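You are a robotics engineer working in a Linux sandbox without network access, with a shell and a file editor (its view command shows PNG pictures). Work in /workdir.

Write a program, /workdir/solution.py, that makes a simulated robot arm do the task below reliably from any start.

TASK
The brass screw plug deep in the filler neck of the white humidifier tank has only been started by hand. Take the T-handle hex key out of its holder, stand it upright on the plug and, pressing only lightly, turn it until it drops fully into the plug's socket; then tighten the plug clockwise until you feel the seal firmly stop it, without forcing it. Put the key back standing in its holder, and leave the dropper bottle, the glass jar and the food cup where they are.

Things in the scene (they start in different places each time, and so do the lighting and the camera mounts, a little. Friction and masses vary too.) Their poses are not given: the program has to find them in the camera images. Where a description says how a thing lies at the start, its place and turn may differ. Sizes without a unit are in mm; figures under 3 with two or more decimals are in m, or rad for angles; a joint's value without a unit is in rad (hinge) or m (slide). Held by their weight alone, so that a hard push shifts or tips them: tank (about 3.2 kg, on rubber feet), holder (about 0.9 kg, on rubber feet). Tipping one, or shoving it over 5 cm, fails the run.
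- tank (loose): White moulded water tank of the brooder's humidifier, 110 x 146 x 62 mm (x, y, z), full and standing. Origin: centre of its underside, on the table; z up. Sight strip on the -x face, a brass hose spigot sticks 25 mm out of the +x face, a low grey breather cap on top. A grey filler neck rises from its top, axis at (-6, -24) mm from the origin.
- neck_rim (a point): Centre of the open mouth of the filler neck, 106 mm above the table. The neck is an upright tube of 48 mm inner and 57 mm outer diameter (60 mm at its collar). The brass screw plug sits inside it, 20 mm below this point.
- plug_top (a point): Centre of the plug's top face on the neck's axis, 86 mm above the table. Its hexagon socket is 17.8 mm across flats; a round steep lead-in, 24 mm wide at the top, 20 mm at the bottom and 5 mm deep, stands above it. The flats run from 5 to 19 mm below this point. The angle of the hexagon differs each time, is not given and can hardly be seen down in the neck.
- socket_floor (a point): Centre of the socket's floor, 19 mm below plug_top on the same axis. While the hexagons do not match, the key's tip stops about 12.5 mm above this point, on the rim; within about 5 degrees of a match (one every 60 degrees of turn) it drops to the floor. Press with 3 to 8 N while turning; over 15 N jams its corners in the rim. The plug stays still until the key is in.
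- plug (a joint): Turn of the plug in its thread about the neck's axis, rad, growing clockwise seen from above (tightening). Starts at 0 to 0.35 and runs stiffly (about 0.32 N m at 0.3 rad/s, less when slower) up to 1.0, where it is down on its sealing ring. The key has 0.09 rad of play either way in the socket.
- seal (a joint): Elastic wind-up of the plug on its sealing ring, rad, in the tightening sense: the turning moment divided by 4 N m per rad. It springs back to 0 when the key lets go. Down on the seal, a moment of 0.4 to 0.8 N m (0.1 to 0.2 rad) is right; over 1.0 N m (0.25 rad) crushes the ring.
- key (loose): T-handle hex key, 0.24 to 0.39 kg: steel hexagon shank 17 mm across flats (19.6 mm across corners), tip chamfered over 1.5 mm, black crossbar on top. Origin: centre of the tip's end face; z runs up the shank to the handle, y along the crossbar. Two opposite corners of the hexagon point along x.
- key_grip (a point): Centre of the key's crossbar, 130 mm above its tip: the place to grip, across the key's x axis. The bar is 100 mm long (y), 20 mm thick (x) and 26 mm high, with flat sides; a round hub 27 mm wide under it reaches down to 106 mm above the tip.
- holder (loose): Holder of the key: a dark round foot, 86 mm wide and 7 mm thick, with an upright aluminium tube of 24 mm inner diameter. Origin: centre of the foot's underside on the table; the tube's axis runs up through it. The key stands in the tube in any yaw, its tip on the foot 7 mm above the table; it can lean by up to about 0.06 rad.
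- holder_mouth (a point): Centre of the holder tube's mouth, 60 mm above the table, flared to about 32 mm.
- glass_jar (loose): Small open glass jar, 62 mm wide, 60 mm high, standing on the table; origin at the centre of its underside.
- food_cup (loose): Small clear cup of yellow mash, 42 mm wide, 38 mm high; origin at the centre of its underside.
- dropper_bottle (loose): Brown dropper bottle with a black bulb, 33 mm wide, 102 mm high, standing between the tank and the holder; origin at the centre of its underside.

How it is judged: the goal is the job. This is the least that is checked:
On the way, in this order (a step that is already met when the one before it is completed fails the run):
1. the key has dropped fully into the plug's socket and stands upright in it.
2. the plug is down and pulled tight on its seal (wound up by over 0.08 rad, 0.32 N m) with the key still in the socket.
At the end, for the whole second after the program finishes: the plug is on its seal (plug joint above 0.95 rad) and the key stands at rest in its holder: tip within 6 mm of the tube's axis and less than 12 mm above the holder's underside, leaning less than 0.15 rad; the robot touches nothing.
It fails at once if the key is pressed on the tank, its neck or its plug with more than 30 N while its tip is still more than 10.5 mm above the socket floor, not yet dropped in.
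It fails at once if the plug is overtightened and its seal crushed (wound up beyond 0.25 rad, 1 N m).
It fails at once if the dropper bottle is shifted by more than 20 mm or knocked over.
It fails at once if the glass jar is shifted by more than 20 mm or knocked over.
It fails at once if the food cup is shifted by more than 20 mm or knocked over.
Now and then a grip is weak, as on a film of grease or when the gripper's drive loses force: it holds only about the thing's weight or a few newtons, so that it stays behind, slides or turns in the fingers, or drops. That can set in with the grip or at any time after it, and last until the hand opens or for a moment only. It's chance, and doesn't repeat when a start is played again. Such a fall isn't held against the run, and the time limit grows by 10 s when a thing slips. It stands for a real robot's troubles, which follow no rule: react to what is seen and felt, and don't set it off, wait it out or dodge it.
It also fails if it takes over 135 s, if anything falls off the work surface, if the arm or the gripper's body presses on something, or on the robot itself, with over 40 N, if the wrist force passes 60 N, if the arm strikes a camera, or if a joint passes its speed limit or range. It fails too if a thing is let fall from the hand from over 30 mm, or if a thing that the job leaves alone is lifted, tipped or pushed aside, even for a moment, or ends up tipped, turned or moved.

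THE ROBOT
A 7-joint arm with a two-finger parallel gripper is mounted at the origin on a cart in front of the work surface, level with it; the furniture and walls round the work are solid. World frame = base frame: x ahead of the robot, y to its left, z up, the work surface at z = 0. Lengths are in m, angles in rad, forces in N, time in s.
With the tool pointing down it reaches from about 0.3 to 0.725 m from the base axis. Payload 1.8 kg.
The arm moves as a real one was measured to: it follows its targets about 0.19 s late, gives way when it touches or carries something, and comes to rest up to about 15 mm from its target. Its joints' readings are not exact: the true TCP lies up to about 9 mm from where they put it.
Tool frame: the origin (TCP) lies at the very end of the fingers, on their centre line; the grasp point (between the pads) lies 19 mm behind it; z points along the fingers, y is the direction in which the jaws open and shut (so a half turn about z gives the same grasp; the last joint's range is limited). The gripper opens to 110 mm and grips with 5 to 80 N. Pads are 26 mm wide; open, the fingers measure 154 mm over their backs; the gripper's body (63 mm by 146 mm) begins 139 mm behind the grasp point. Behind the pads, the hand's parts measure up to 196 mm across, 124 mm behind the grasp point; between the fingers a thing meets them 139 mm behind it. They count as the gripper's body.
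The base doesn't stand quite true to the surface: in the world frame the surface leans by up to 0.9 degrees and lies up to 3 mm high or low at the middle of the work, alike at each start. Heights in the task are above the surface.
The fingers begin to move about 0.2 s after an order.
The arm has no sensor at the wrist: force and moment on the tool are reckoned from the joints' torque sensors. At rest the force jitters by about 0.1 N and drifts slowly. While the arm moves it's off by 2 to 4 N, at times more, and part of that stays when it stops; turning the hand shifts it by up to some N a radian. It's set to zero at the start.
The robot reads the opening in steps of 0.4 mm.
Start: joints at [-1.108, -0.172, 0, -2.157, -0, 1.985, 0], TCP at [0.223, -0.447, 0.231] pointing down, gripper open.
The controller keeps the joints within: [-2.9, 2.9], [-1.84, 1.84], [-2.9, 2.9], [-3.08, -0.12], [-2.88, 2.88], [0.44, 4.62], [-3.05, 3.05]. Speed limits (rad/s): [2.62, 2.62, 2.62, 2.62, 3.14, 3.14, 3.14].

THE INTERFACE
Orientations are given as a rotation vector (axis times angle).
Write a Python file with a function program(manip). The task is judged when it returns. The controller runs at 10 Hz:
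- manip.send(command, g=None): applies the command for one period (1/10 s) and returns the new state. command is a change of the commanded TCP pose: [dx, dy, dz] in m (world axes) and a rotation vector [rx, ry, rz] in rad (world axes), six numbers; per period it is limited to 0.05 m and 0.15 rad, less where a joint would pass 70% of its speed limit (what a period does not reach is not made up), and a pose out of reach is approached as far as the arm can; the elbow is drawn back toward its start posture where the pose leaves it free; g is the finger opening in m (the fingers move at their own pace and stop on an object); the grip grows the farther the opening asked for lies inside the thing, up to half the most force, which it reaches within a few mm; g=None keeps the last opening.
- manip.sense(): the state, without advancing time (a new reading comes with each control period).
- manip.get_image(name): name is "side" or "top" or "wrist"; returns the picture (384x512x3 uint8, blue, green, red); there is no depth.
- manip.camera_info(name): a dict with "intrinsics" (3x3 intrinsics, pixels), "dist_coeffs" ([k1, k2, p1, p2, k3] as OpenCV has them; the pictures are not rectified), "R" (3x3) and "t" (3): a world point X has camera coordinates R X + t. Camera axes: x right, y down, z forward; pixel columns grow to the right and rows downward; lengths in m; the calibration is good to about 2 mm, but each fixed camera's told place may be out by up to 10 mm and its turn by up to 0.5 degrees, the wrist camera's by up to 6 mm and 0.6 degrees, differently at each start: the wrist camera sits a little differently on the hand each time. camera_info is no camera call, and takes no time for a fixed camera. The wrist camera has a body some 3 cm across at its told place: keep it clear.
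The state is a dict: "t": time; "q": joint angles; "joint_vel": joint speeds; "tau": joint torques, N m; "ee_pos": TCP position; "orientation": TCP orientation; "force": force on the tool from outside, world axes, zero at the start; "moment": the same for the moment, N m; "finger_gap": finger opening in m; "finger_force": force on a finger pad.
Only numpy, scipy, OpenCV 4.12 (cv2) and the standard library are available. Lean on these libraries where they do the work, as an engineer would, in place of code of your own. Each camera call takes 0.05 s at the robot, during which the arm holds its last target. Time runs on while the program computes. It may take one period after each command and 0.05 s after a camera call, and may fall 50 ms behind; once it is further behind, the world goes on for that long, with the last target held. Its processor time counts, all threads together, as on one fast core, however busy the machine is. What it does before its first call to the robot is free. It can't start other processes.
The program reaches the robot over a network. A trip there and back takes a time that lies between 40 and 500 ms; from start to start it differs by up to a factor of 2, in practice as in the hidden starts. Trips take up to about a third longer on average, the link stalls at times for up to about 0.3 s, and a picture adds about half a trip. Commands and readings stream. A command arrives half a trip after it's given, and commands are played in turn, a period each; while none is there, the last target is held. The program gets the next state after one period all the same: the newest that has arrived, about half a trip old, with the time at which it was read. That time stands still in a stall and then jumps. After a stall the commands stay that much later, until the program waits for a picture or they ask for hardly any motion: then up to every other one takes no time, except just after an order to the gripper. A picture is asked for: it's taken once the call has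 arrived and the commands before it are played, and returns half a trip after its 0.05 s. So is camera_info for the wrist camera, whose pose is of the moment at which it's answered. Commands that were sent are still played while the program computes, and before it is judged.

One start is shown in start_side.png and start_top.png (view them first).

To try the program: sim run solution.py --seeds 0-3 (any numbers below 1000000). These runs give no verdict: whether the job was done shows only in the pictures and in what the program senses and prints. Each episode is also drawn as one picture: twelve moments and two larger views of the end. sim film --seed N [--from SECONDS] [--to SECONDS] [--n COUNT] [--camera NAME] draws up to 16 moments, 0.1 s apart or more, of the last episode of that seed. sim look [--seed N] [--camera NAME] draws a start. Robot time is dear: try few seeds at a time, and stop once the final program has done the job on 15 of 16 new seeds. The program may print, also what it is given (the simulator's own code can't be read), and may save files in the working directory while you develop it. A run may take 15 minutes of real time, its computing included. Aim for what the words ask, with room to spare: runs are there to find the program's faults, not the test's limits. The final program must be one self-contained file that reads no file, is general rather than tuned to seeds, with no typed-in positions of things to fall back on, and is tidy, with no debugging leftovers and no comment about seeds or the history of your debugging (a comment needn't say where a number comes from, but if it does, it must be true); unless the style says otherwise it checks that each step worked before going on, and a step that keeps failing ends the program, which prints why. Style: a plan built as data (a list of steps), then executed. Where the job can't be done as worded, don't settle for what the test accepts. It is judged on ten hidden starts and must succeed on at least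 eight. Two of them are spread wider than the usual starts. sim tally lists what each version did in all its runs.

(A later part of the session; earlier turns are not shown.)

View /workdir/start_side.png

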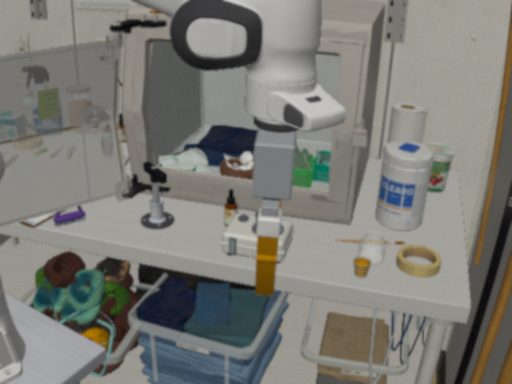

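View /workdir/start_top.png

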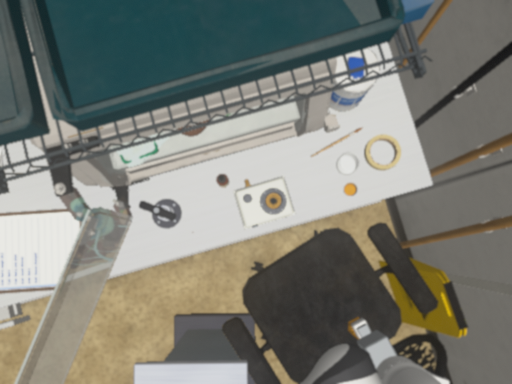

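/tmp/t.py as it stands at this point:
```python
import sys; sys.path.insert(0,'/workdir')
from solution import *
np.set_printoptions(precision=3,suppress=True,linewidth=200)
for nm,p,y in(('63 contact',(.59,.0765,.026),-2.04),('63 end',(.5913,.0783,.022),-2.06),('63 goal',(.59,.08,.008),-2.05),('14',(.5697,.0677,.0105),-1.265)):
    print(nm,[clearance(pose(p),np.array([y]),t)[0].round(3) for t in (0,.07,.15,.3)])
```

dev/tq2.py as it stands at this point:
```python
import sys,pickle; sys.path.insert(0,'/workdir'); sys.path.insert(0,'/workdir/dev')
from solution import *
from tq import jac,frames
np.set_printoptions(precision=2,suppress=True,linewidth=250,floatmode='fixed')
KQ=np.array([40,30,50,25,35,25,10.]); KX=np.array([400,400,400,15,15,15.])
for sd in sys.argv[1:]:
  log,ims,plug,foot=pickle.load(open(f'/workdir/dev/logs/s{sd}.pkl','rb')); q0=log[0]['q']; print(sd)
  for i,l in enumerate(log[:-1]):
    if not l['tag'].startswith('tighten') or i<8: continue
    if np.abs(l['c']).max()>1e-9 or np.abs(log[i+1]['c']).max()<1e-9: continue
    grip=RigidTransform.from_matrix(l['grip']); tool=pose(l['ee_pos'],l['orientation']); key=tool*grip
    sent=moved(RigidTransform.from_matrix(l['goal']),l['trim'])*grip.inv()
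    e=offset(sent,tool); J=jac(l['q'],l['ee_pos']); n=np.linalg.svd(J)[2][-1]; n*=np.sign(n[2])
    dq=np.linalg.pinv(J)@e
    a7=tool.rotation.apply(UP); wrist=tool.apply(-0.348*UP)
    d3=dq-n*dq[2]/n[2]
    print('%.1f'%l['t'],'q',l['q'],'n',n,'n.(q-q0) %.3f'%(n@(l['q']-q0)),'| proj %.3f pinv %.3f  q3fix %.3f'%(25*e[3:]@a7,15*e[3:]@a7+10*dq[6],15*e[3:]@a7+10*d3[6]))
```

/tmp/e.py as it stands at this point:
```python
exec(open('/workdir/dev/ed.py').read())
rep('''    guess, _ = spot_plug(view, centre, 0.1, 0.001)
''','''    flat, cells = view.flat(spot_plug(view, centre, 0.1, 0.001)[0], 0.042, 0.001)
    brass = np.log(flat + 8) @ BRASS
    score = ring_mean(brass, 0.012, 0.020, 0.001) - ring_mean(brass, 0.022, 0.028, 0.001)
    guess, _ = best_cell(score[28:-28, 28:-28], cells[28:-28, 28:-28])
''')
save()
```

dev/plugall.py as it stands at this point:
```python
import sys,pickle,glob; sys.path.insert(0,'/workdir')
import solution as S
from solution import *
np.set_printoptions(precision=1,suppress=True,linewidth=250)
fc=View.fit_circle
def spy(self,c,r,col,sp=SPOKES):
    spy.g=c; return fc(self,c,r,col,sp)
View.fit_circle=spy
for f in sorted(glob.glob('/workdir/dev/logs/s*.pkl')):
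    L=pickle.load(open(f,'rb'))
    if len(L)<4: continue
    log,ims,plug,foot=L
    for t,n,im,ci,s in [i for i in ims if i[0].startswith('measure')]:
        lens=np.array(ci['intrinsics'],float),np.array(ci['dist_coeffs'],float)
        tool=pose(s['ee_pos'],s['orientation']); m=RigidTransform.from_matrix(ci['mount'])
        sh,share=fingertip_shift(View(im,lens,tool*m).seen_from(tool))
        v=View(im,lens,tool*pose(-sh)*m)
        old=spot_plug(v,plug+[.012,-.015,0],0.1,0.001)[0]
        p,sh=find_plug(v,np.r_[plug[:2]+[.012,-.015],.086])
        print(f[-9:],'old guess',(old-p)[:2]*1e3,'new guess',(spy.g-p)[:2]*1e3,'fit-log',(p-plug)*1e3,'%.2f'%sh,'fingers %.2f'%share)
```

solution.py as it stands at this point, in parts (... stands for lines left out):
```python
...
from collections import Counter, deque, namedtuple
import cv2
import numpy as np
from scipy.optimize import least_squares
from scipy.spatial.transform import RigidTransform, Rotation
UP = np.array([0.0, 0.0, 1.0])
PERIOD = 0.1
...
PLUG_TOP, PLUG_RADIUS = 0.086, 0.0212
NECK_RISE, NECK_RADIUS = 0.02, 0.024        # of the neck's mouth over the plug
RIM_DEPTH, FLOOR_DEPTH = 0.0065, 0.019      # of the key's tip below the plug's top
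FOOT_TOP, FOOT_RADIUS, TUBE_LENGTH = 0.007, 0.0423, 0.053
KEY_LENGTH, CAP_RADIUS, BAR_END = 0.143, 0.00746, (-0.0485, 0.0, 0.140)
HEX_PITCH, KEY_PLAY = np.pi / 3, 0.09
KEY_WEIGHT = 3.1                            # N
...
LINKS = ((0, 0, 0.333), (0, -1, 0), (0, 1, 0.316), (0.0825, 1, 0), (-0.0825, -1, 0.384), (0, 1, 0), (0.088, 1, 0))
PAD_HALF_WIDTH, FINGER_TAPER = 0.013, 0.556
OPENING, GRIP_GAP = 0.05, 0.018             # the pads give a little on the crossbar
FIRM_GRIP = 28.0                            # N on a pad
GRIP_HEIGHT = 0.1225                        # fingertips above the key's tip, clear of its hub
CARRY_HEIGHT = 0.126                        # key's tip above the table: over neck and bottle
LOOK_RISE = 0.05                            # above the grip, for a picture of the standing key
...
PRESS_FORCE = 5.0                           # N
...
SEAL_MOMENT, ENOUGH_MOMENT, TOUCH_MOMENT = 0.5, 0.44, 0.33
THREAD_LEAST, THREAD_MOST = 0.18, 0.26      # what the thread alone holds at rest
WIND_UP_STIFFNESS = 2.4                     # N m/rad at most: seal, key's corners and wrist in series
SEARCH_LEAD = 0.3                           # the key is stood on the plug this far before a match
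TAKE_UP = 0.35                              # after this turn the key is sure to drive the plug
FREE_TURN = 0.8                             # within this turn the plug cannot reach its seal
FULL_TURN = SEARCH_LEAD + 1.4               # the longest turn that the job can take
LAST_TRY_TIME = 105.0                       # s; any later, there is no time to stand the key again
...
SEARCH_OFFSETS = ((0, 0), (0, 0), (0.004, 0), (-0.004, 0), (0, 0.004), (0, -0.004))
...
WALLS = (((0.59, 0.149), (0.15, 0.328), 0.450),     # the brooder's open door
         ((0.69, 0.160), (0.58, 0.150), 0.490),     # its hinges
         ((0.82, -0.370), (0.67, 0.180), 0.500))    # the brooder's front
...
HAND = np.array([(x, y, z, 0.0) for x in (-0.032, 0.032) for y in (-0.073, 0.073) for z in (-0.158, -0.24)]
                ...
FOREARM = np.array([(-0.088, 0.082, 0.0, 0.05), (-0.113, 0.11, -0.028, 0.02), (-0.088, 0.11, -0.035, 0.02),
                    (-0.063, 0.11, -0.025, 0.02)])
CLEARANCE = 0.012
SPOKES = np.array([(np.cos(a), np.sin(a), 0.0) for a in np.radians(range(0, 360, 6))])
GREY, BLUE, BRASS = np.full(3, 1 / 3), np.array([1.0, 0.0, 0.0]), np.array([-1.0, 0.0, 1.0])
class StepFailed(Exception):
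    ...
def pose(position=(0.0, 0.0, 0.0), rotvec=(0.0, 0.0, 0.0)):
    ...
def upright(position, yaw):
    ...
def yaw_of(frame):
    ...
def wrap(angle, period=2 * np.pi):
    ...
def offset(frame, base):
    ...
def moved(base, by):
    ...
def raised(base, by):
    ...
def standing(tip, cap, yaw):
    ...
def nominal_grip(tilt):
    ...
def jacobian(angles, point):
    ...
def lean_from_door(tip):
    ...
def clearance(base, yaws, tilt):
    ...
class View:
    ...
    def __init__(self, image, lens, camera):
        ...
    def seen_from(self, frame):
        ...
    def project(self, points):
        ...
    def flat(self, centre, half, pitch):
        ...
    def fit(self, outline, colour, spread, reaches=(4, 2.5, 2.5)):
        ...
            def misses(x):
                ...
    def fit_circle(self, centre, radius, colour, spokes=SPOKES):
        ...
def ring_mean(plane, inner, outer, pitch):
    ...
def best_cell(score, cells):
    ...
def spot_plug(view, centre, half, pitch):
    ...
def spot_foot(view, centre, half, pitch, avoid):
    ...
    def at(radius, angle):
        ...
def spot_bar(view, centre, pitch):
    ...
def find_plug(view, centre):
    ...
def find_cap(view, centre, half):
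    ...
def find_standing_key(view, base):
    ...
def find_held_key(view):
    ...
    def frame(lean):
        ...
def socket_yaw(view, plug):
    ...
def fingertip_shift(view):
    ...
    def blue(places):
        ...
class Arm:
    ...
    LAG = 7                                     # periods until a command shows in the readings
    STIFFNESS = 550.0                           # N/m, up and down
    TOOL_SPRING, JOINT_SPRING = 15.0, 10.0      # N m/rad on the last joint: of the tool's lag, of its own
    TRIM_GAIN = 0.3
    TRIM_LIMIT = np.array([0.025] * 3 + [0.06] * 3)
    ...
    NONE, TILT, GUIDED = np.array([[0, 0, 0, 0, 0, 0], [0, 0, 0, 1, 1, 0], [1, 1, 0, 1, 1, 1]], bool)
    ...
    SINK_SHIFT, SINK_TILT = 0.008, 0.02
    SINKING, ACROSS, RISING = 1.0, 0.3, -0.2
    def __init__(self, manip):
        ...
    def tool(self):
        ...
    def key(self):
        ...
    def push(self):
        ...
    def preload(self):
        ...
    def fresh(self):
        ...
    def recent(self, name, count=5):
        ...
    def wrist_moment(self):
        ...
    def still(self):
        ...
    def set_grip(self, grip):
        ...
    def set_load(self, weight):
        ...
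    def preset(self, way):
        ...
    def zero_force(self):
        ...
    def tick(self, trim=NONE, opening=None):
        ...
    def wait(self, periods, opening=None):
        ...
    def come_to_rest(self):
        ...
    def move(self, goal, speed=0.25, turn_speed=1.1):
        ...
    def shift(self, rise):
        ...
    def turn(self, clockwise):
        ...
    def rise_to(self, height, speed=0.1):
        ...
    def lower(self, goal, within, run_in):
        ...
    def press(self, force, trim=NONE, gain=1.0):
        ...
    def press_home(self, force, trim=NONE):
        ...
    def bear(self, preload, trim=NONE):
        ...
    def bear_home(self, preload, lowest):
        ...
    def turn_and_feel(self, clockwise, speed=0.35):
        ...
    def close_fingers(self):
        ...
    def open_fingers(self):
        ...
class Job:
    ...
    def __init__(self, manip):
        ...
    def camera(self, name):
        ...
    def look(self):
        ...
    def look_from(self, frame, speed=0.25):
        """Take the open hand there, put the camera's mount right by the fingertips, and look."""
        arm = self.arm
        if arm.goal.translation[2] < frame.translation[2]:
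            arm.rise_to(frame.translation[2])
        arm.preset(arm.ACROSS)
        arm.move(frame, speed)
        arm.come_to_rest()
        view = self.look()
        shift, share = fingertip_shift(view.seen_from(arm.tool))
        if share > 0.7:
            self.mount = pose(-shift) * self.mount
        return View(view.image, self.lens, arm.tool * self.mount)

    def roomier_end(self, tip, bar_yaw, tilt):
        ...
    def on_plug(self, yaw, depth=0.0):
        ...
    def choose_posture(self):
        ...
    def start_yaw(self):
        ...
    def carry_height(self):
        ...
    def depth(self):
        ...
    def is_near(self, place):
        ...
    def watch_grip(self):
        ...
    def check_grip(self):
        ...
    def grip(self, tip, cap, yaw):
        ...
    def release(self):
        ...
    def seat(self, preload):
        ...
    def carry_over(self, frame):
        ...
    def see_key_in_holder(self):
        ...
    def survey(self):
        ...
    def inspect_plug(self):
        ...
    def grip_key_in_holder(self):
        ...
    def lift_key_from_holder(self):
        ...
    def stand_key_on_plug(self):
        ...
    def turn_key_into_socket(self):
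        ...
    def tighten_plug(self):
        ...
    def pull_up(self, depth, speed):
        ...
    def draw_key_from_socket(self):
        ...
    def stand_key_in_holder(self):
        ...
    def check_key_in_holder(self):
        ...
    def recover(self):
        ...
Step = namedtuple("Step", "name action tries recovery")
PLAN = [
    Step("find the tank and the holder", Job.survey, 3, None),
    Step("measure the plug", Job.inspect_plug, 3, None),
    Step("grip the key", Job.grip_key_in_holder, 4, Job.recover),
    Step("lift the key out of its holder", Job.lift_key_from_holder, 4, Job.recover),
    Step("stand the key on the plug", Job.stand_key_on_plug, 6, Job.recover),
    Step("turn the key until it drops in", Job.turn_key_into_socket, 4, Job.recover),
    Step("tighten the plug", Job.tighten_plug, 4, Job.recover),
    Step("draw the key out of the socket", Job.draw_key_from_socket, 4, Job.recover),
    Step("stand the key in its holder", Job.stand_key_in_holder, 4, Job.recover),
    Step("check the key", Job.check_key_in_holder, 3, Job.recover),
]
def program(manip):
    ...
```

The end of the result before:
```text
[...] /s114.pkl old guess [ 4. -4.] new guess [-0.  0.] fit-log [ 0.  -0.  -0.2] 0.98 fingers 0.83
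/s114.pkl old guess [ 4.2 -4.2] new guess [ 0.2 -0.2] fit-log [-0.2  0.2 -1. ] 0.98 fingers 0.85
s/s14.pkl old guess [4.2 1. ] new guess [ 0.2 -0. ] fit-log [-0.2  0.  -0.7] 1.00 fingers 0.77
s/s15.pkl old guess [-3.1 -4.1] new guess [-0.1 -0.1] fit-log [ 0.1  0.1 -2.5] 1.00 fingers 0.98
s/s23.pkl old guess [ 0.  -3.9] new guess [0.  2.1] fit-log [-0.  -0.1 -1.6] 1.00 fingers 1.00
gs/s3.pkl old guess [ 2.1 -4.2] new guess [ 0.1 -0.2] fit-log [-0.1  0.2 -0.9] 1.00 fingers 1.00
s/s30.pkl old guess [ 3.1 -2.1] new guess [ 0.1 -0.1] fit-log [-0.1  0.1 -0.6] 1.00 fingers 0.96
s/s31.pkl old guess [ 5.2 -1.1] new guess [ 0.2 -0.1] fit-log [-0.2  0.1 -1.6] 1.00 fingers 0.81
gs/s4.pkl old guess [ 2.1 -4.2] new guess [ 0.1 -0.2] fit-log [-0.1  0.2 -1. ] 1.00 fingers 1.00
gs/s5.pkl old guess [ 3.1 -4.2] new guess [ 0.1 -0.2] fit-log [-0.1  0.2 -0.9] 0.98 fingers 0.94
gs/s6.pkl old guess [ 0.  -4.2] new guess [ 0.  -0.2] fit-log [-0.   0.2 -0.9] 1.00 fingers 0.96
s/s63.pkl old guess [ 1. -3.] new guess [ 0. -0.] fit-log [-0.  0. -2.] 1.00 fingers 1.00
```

```bash
cd /workdir && cat > /tmp/t.py <<'E'
import sys,pickle; sys.path.insert(0,'/workdir')
from solution import *
np.set_printoptions(precision=2,suppress=True,linewidth=250)
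for sd in (4,5):
    log,ims,plug,foot=pickle.load(open(f'/workdir/dev/logs/s{sd}.pkl','rb'))
    t,n,im,ci,s=[i for i in ims if i[0].startswith('measure')][-1]
    lens=np.array(ci['intrinsics'],float),np.array(ci['dist_coeffs'],float)
    tool=pose(s['ee_pos'],s['orientation']); m=RigidTransform.from_matrix(ci['mount'])
    sh,share=fingertip_shift(View(im,lens,tool*m).seen_from(tool)); v=View(im,lens,tool*pose(-sh)*m)
    for d in ((0,0,0),(.003,-.003,0),(0,0,.003),(0,0,-.003),(.0001,-.0002,-.001)):
        print(sd,d,[((plug+d+v.fit(lambda x:(plug+d+x+PLUG_RADIUS*SPOKES,np.cross(UP,SPOKES)),-BRASS,(.005,.005,.01),r)[0])-plug)[2].round(5)*1e3 for r in((4,),(4,2.5),(4,2.5,2.5),(4,2.5,2.5,2.5,2.5))])
    print((find_plug(v,plug)[0]-plug)*1e3,(find_plug(v,np.r_[plug[:2]+[.012,-.015],.086])[0]-plug)*1e3)
E
python3 /tmp/t.py; sed -n '/^def find_plug/,/^def find_cap/p' solution.py
```

```text
4 (0, 0, 0) [np.float64(-0.06999999999999999), np.float64(0.01), np.float64(0.0), np.float64(0.0)]
4 (0.003, -0.003, 0) [np.float64(-3.7399999999999998), np.float64(0.05), np.float64(0.02), np.float64(-0.02)]
4 (0, 0, 0.003) [np.float64(-0.09000000000000001), np.float64(0.02), np.float64(0.0), np.float64(-0.0)]
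4 (0, 0, -0.003) [np.float64(-0.04), np.float64(-0.030000000000000002), np.float64(-0.05), np.float64(-0.030000000000000002)]
4 (0.0001, -0.0002, -0.001) [np.float64(-0.01), np.float64(0.01), np.float64(-0.02), np.float64(-0.02)]
[-0.06  0.24 -1.05] [-0.06  0.24 -1.05]
5 (0, 0, 0) [np.float64(-0.21000000000000002), np.float64(0.060000000000000005), np.float64(0.09000000000000001), np.float64(0.11)]
5 (0.003, -0.003, 0) [np.float64(-4.13), np.float64(-0.19), np.float64(0.09000000000000001), np.float64(0.11)]
5 (0, 0, 0.003) [np.float64(-0.19), np.float64(0.09000000000000001), np.float64(0.12999999999999998), np.float64(0.13999999999999999)]
5 (0, 0, -0.003) [np.float64(-0.35), np.float64(0.02), np.float64(0.06999999999999999), np.float64(0.1)]
5 (0.0001, -0.0002, -0.001) [np.float64(-0.36000000000000004), np.float64(0.05), np.float64(0.1), np.float64(0.08)]
[-0.09  0.2  -0.9 ] [-0.09  0.2  -0.89]
def find_plug(view, centre):
    """The centre of the plug's top, from the part of its edge that the neck leaves in sight."""
    flat, cells = view.flat(spot_plug(view, centre, 0.1, 0.001)[0], 0.042, 0.001)
    brass = np.log(flat + 8) @ BRASS
    score = ring_mean(brass, 0.012, 0.020, 0.001) - ring_mean(brass, 0.022, 0.028, 0.001)
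    guess, _ = best_cell(score[28:-28, 28:-28], cells[28:-28, 28:-28])
    sight = view.camera.translation - guess
    at_mouth = PLUG_RADIUS * SPOKES + sight * NECK_RISE / sight[2]
    in_sight = np.linalg.norm(at_mouth[:, :2], axis=1) < NECK_RADIUS - 0.0005
    return view.fit_circle(guess, PLUG_RADIUS, -BRASS, SPOKES[in_sight])


def find_cap(view, centre, half):
```

```bash
cd /workdir && cat > /tmp/e.py <<'E'
exec(open('/workdir/dev/ed.py').read())
rep('''    at_mouth = PLUG_RADIUS * SPOKES + sight * NECK_RISE / sight[2]
''','''    edge = PLUG_RADIUS * SPOKES
    at_mouth = edge + (sight - edge) * NECK_RISE / sight[2]
''')
save()
E
python3 /tmp/e.py; python3 dev/plugall.py
cat > dev/footall.py <<'E'
import sys,pickle,glob; sys.path.insert(0,'/workdir')
from solution import *
np.set_printoptions(precision=1,suppress=True,linewidth=250)
for f in sorted(glob.glob('/workdir/dev/logs/s*.pkl')):
    L=pickle.load(open(f,'rb'))
    if len(L)<4: continue
    log,ims,plug,foot=L
    for t,n,im,ci,s in [i for i in ims if i[0].startswith(('grip the','check'))]:
        lens=np.array(ci['intrinsics'],float),np.array(ci['dist_coeffs'],float)
        tool=pose(s['ee_pos'],s['orientation']); m=RigidTransform.from_matrix(ci['mount'])
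        sh,fs=fingertip_shift(View(im,lens,tool*m).seen_from(tool)); v=View(im,lens,tool*pose(-sh)*m)
        g,sc=spot_foot(v,np.r_[foot[:2]+[.012,-.015],.007],.085,.0015,plug); p,share=v.fit_circle(g,FOOT_RADIUS,GREY)
        mid,yaw,con=spot_bar(v,p+(KEY_LENGTH-.008)*UP,.0015); cap,cs=find_cap(v,mid+.008*UP,.008)
        print(f[-9:],t[:5],'fing %.2f'%fs,'guess',(g-p)[:2]*1e3,'%.2f share %.2f'%(sc,share),'| bar %.2f'%con,(mid-cap)[:2]*1e3,'cap share %.2f rise %.1f'%(cs,1e3*(p[2]+KEY_LENGTH-cap[2])))
E
python3 dev/footall.py
```

```text
gs/s0.pkl old guess [3.7 0. ] new guess [-0.3  0. ] fit-log [ 0.3 -0.   1. ] 1.00 fingers 0.98
gs/s1.pkl old guess [ 2. -3.] new guess [ 0. -0.] fit-log [-0.  0. -0.] 1.00 fingers 0.98
/s103.pkl old guess [ 4. -1.] new guess [-0.  0.] fit-log [ 0.  -0.  -0.1] 1.00 fingers 0.98
/s110.pkl old guess [ 0.  -4.2] new guess [ 0.  -0.2] fit-log [-0.   0.2 -0.6] 1.00 fingers 0.98
/s114.pkl old guess [ 3.8 -3.8] new guess [-0.2  0.2] fit-log [ 0.2 -0.2  0.9] 1.00 fingers 0.83
/s114.pkl old guess [ 4.  -3.9] new guess [-0.   0.1] fit-log [ 0.  -0.1  0.3] 0.98 fingers 0.85
s/s14.pkl old guess [4. 1.] new guess [0. 0.] fit-log [-0.  -0.  -0.1] 1.00 fingers 0.77
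s/s15.pkl old guess [-2.7 -3.5] new guess [0.3 0.5] fit-log [-0.3 -0.5 -0.2] 1.00 fingers 0.98
s/s23.pkl old guess [-0.1 -4.5] new guess [-0.1  1.5] fit-log [ 0.1  0.5 -2.7] 1.00 fingers 1.00
gs/s3.pkl old guess [ 2.  -3.9] new guess [-0.   0.1] fit-log [ 0.  -0.1  0.4] 1.00 fingers 1.00
s/s30.pkl old guess [ 3. -2.] new guess [ 0. -0.] fit-log [-0.   0.  -0.1] 1.00 fingers 0.96
s/s31.pkl old guess [ 4.7 -0.9] new guess [-0.3  0.1] fit-log [ 0.3 -0.1  0.3] 1.00 fingers 0.81
gs/s4.pkl old guess [ 2. -4.] new guess [0. 0.] fit-log [-0. -0. -0.] 1.00 fingers 1.00
gs/s5.pkl old guess [ 3. -4.] new guess [-0.  0.] fit-log [ 0.  -0.   0.1] 0.95 fingers 0.94
gs/s6.pkl old guess [-0.  -3.9] new guess [-0.   0.1] fit-log [ 0.  -0.1  0.2] 1.00 fingers 0.96
s/s63.pkl old guess [ 1. -3.] new guess [-0.  0.] fit-log [ 0.  -0.  -1.9] 1.00 fingers 1.00
gs/s0.pkl grip  fing 1.00 guess [-0.4 -0.3] 0.60 share 0.82 | bar 1.42 [-0.4  0.1] cap share 1.00 rise -1.4
gs/s0.pkl check fing 0.98 guess [ 0.  -1.5] 0.60 share 0.85 | bar 1.34 [ 0.4 -1.5] cap share 1.00 rise -1.1
gs/s1.pkl grip  fing 1.00 guess [ 1.1 -0.7] 0.55 share 0.77 | bar 1.22 [0.4 0.3] cap share 1.00 rise 0.1
gs/s1.pkl check fing 1.00 guess [-0.  0.] 0.60 share 0.88 | bar 1.22 [-0.2 -0.3] cap share 1.00 rise 0.7
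/s103.pkl grip  fing 1.00 guess [-0.4 -0.8] 0.59 share 0.77 | bar 0.93 [-0.3  0. ] cap share 1.00 rise 1.3
/s103.pkl check fing 1.00 guess [-0. -0.] 0.60 share 0.88 | bar 0.98 [ 0.4 -0.2] cap share 1.00 rise 1.0
/s110.pkl grip  fing 0.94 guess [-1.5  0. ] 0.60 share 0.82 | bar 1.40 [-0.6 -0.6] cap share 0.77 rise 0.3
s/s14.pkl grip  fing 1.00 guess [ 1.2 -0.5] 0.58 share 0.77 | bar 0.89 [-0.4 -0.3] cap share 1.00 rise 1.9
s/s14.pkl check fing 1.00 guess [-0. -0.] 0.60 share 0.88 | bar 0.89 [-0.4 -0.7] cap share 1.00 rise 0.8
s/s15.pkl grip  fing 1.00 guess [ 1.1 -0.4] 0.48 share 0.77 | bar 0.90 [0.5 0.5] cap share 1.00 rise 0.0
s/s15.pkl check fing 1.00 guess [-0.  -1.5] 0.56 share 0.78 | bar 0.93 [-0.5 -0.7] cap share 1.00 rise 0.2
gs/s2.pkl grip  fing 1.00 guess [-0.  -1.5] 0.60 share 0.78 | bar 1.17 [-0.4 -0.6] cap share 1.00 rise -1.6
gs/s2.pkl grip  fing 0.40 guess [-1.1  0.2] 0.55 share 0.77 | bar 0.98 [-1.1 -1. ] cap share 1.00 rise 0.3
s/s23.pkl grip  fing 1.00 guess [0.  1.2] 0.54 share 0.83 | bar 1.28 [0.2 0.7] cap share 1.00 rise -2.0
s/s23.pkl grip  fing 1.00 guess [0.1 0.2] 0.60 share 0.85 | bar 1.22 [0.1 0.7] cap share 1.00 rise -1.9
s/s23.pkl check fing 0.92 guess [-1.5  0. ] 0.59 share 0.85 | bar 1.21 [0.5 0.3] cap share 1.00 rise -1.9
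gs/s3.pkl grip  fing 1.00 guess [ 0.  -0.1] 0.60 share 0.85 | bar 1.33 [0.5 0.3] cap share 1.00 rise -0.7
gs/s3.pkl check fing 1.00 guess [-0.  -1.5] 0.60 share 0.85 | bar 1.35 [0.1 0.5] cap share 1.00 rise -0.9
s/s30.pkl grip  fing 1.00 guess [-0.3 -0.5] 0.60 share 0.82 | bar 1.60 [-0.1  0.6] cap share 1.00 rise -3.7
s/s30.pkl check fing 1.00 guess [-0.  -1.5] 0.60 share 0.87 | bar 1.52 [0. 0.] cap share 1.00 rise -3.3
s/s31.pkl grip  fing 0.81 guess [-0.4 -1.1] 0.60 share 0.78 | bar 1.35 [-0.4 -0.1] cap share 1.00 rise -1.9
s/s31.pkl check fing 0.88 guess [-0.  -1.5] 0.60 share 0.87 | bar 1.34 [-0.  -0.3] cap share 1.00 rise -2.8
gs/s4.pkl grip  fing 0.79 guess [-0.4 -2. ] 0.54 share 0.77 | bar 1.09 [-0.7 -0.4] cap share 1.00 rise 0.2
gs/s4.pkl check fing 0.98 guess [0. 0.] 0.60 share 0.87 | bar 1.07 [ 0.2 -0.7] cap share 1.00 rise 0.6
gs/s5.pkl grip  fing 1.00 guess [-0.2 -1.6] 0.60 share 0.78 | bar 1.28 [-0.2  0.4] cap share 1.00 rise -2.2
gs/s5.pkl check fing 1.00 guess [-0.  -1.5] 0.60 share 0.88 | bar 1.29 [0.6 0.8] cap share 1.00 rise -2.4
gs/s6.pkl grip  fing 0.96 guess [-0.3 -1.7] 0.60 share 0.87 | bar 1.15 [ 1.3 -0.2] cap share 1.00 rise -3.4
gs/s6.pkl check fing 0.98 guess [ 0.  -1.5] 0.60 share 0.87 | bar 1.14 [ 0.5 -1.3] cap share 1.00 rise -2.0
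s/s63.pkl grip  fing 1.00 guess [ 0.2 -1.1] 0.60 share 0.87 | bar 1.02 [1.2 2.5] cap share 1.00 rise -3.1
s/s63.pkl check fing 0.96 guess [0. 0.] 0.60 share 0.87 | bar 1.04 [-0.1  0.7] cap share 1.00 rise -1.8
```

```bash
cd /workdir && python3 - <<'E'
import pickle,cv2,numpy as np
log,ims,plug,foot=pickle.load(open('/workdir/dev/logs/s110.pkl','rb'))
o=[cv2.resize(im[190:290,200:310],None,fx=6,fy=6,interpolation=cv2.INTER_CUBIC) for t,n,im,ci,s in ims[2:]]
cv2.imwrite('/workdir/dev/m.png',np.hstack(o))
E
cat > /tmp/t.py <<'E'
import sys,pickle,glob; sys.path.insert(0,'/workdir')
from solution import *
np.set_printoptions(precision=2,suppress=True,linewidth=250)
for f in sorted(glob.glob('/workdir/dev/logs/s*.pkl')):
    L=pickle.load(open(f,'rb'))
    if len(L)<4: continue
    log,ims,plug,foot=L; r=[]
    for t,n,im,ci,s in [i for i in ims if i[0].startswith(('lift','stand','turn','draw'))]:
        lens=np.array(ci['intrinsics'],float),np.array(ci['dist_coeffs'],float)
        v=View(im,lens,RigidTransform.from_matrix(ci['grip']).inv()*RigidTransform.from_matrix(ci['mount']))
        r.append(find_cap(v,KEY_LENGTH*UP,.014)[1])
    print(f[-9:],np.array(r))
E
python3 /tmp/t.py
```

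View /workdir/dev/m.png

```text
gs/s0.pkl [1. 1. 1. 1. 1.]
gs/s1.pkl [1. 1. 1. 1. 1.]
/s103.pkl [1. 1. 1. 1. 1.]
/s110.pkl [1.]
/s114.pkl []
s/s14.pkl [1. 1. 1. 1. 1.]
s/s15.pkl [1. 1. 1. 1. 1.]
gs/s2.pkl [1. 1. 1. 1. 1.]
s/s23.pkl [0.4 1.  1.  1.  1.  1.  1.  1. ]
gs/s3.pkl [1. 1. 1. 1. 1.]
s/s30.pkl [1. 1. 1. 1. 1. 1.]
s/s31.pkl [1. 1. 1. 1. 1.]
gs/s4.pkl [1. 1. 1. 1. 1.]
gs/s5.pkl [1. 1. 1. 1. 1.]
gs/s6.pkl [1. 1. 1. 1. 1. 1. 1. 1. 1. 1.]
s/s63.pkl [1. 1. 1. 1. 1.]
```

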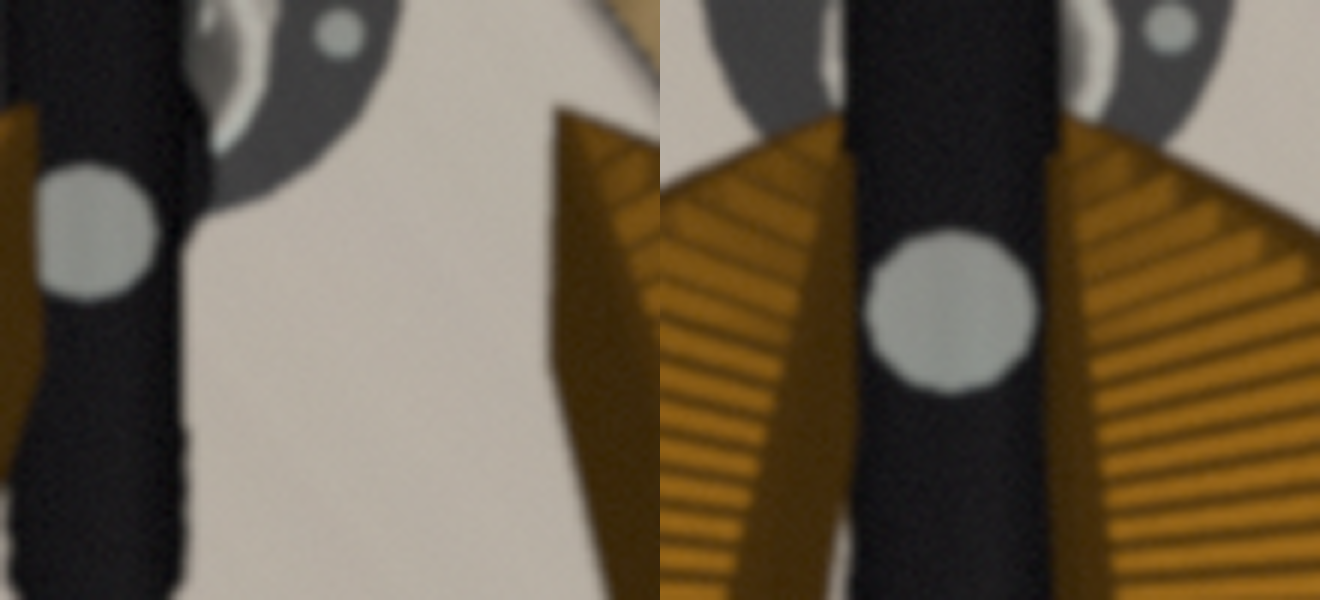

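```bash
cd /workdir && cat > /tmp/e.py <<'E'
exec(open('/workdir/dev/ed.py').read())
rep('''        if share > 0.7:
            self.mount''','''        if share > 0.55:
            self.mount''')
save()
E
python3 /tmp/e.py; awk 'length>120' solution.py; md5sum solution.py; sim run solution.py --seeds 120-123 | grep -v " s  "
```

```text
8cf2180a725d4509d10be7bd5fc5fcc1  solution.py
seed 120: ran (67.92 s, 0.39 s of it while the program computed)
  peaks (forces smoothed over 0.04 s; joint_speed as a share of its limit): {'wrist_N': 3.75, 'joint_speed': 0.24}
  printed:
    The key has dropped 12.0 mm onto the socket's floor.
    Tightened to 0.45 N m.
    The key stands in its holder, leaning by 0.03 rad.
    The plug is tight and the key is back in its holder.
seed 121: ran (69.18 s, 0.42 s of it while the program computed)
  peaks (forces smoothed over 0.04 s; joint_speed as a share of its limit): {'wrist_N': 4.58, 'joint_speed': 0.24}
  printed:
    The key has dropped 11.9 mm onto the socket's floor.
    Tightened to 0.46 N m.
    The key stands in its holder, leaning by 0.02 rad.
    The plug is tight and the key is back in its holder.
seed 122: ran (66.99 s, 0.44 s of it while the program computed)
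  peaks (forces smoothed over 0.04 s; joint_speed as a share of its limit): {'wrist_N': 4.66, 'joint_speed': 0.25}
  printed:
    The key has dropped 11.9 mm onto the socket's floor.
    Tightened to 0.44 N m.
    The key stands in its holder, leaning by 0.03 rad.
    The plug is tight and the key is back in its holder.
seed 123: ran (62.34 s, 0.45 s of it while the program computed)
  peaks (forces smoothed over 0.04 s; joint_speed as a share of its limit): {'wrist_N': 4.19, 'joint_speed': 0.38}
  printed:
    The key has dropped 12.1 mm onto the socket's floor.
    Tightened to 0.44 N m.
    The key stands in its holder, leaning by 0.01 rad.
    The plug is tight and the key is back in its holder.
seed 120 drawn, picture: /workdir/pics/film_47_120.png
seed 121 drawn, picture: /workdir/pics/film_47_121.png
seed 122 drawn, picture: /workdir/pics/film_47_122.png
seed 123 drawn, picture: /workdir/pics/film_47_123.png
4 run
```

```bash
cd /workdir && sim run solution.py --seeds 124-127 | grep -v " s  "
```

```text
seed 124: ran (66.98 s, 0.42 s of it while the program computed)
  peaks (forces smoothed over 0.04 s; joint_speed as a share of its limit): {'wrist_N': 4.73, 'joint_speed': 0.24}
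  printed:
    The key has dropped 11.6 mm onto the socket's floor.
    Tightened to 0.44 N m.
    The key stands in its holder, leaning by 0.02 rad.
    The plug is tight and the key is back in its holder.
seed 125: ran (93.26 s, 0.88 s of it while the program computed)
  peaks (forces smoothed over 0.04 s; joint_speed as a share of its limit): {'wrist_N': 3.89, 'joint_speed': 0.39}
  printed:
    The key has dropped 11.9 mm onto the socket's floor.
    Tightened to 0.45 N m.
    The key stands in its holder, leaning by 0.10 rad.
    Could not check the key: the fingers closed to 21 mm, not on the crossbar.
    The key stands in its holder, leaning by 0.10 rad.
    Could not check the key: the key has left the fingers.
    The key stands in its holder, leaning by 0.14 rad.
    Could not check the key: the key has left the fingers.
    Giving up after 3 tries.
seed 126: ran (68.36 s, 0.42 s of it while the program computed)
  peaks (forces smoothed over 0.04 s; joint_speed as a share of its limit): {'wrist_N': 3.88, 'joint_speed': 0.23}
  printed:
    The key has dropped 12.0 mm onto the socket's floor.
    Tightened to 0.45 N m.
    The key stands in its holder, leaning by 0.04 rad.
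    The plug is tight and the key is back in its holder.
seed 127: ran (116.7 s, 0.79 s of it while the program computed)
  peaks (forces smoothed over 0.04 s; joint_speed as a share of its limit): {'wrist_N': 4.44, 'joint_speed': 0.38}
  printed:
    Could not lift the key out of its holder: the grip is weak.
    Could not lift the key out of its holder: the grip is weak.
    The key has dropped 11.6 mm onto the socket's floor.
    Tightened to 0.46 N m.
    The key stands in its holder, leaning by 0.10 rad.
    Could not check the key: the key leans in its holder.
    The key stands in its holder, leaning by 0.06 rad.
    The plug is tight and the key is back in its holder.
seed 124 drawn, picture: /workdir/pics/film_51_124.png
seed 125 drawn, picture: /workdir/pics/film_51_125.png
seed 126 drawn, picture: /workdir/pics/film_51_126.png
seed 127 drawn, picture: /workdir/pics/film_51_127.png
4 run
```

```bash
cd /workdir && sim film --seed 125 --from 55 --to 93 --n 16 --camera wrist; sim film --seed 127 --from 11 --to 41 --n 16 --camera wrist
```

View /workdir/pics/part_10_125.png

View /workdir/pics/part_11_127.png

```text
picture: /workdir/pics/part_10_125.png
picture: /workdir/pics/part_11_127.png
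```

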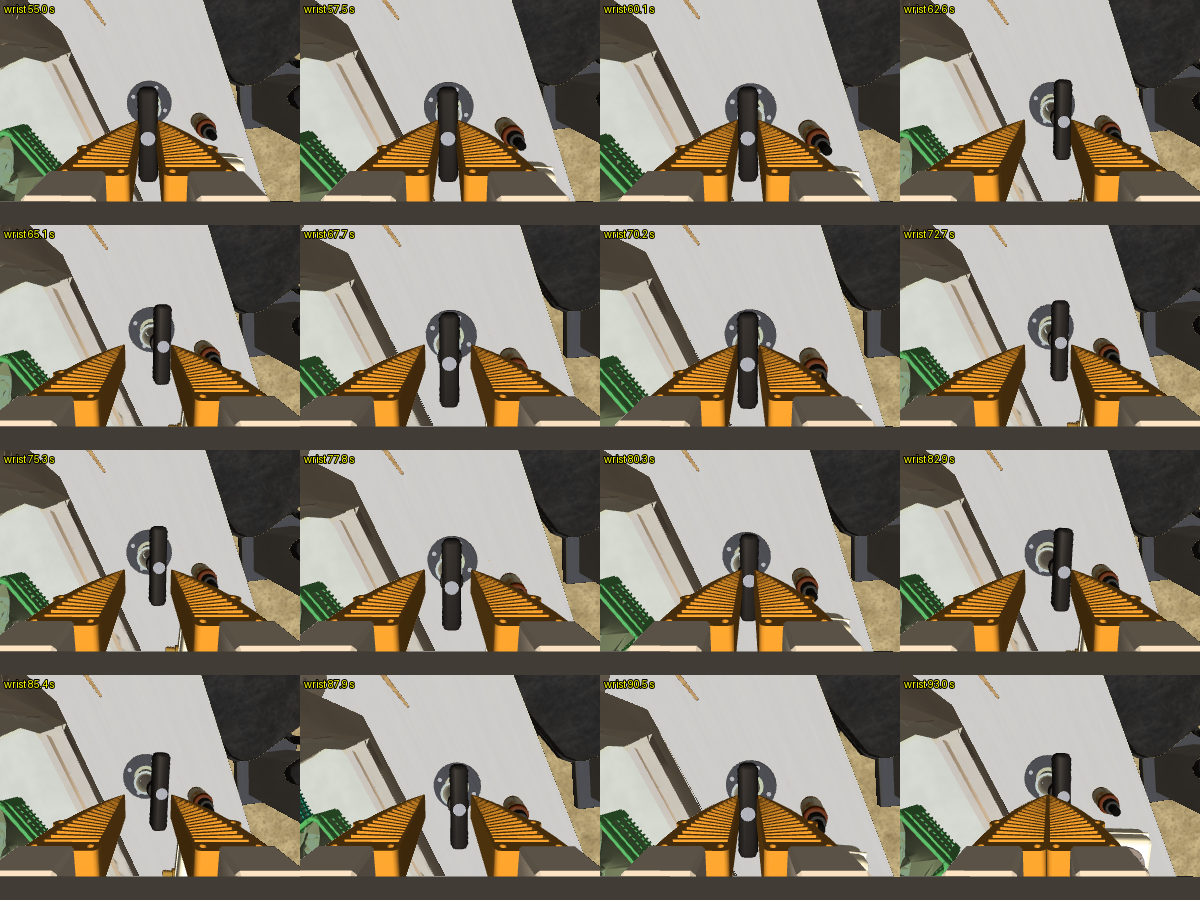

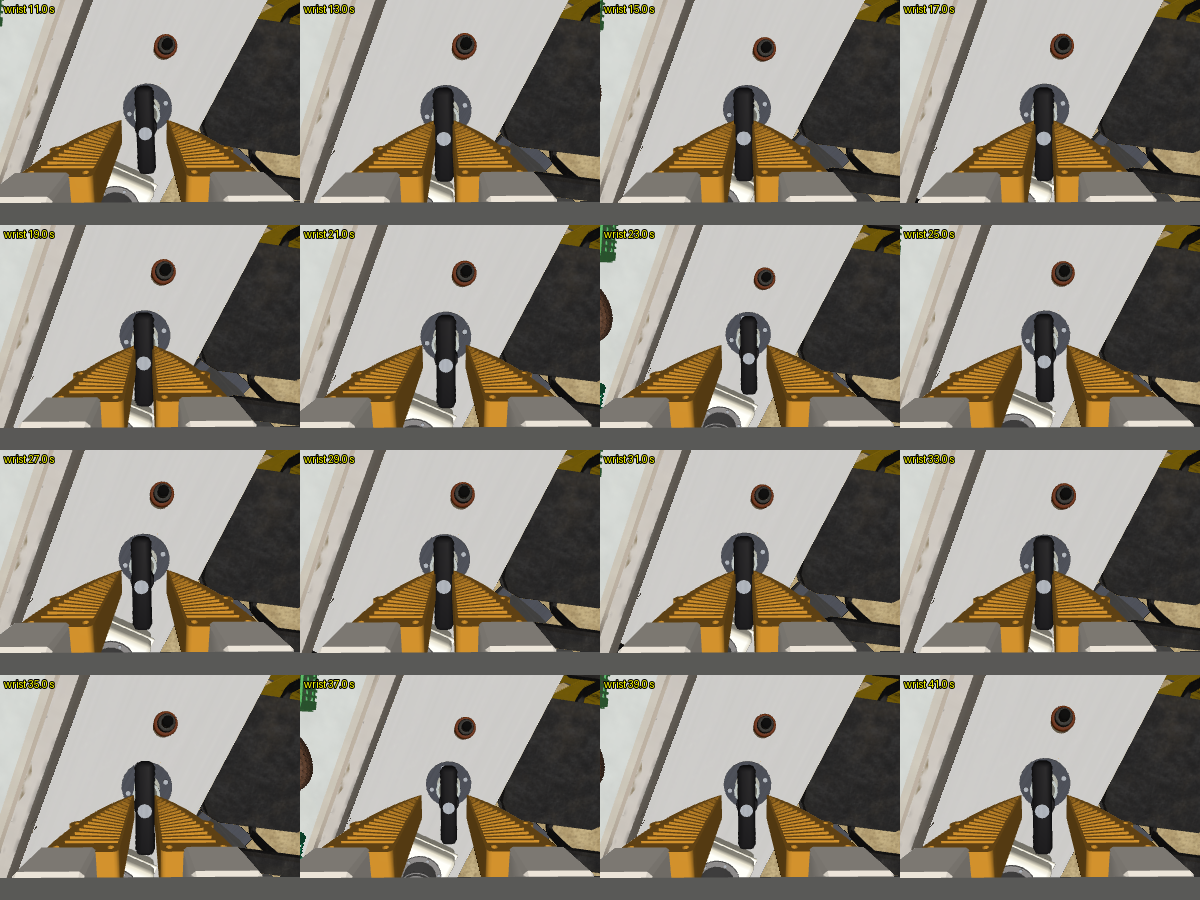

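```bash
cd /workdir && sim film --seed 125 --from 59.6 --to 62.6 --n 16 --camera wrist;  sim film --seed 125 --from 78 --to 81 --n 16 --camera wrist
```

View /workdir/pics/part_12_125.png

View /workdir/pics/part_13_125.png

```text
picture: /workdir/pics/part_12_125.png
picture: /workdir/pics/part_13_125.png
```

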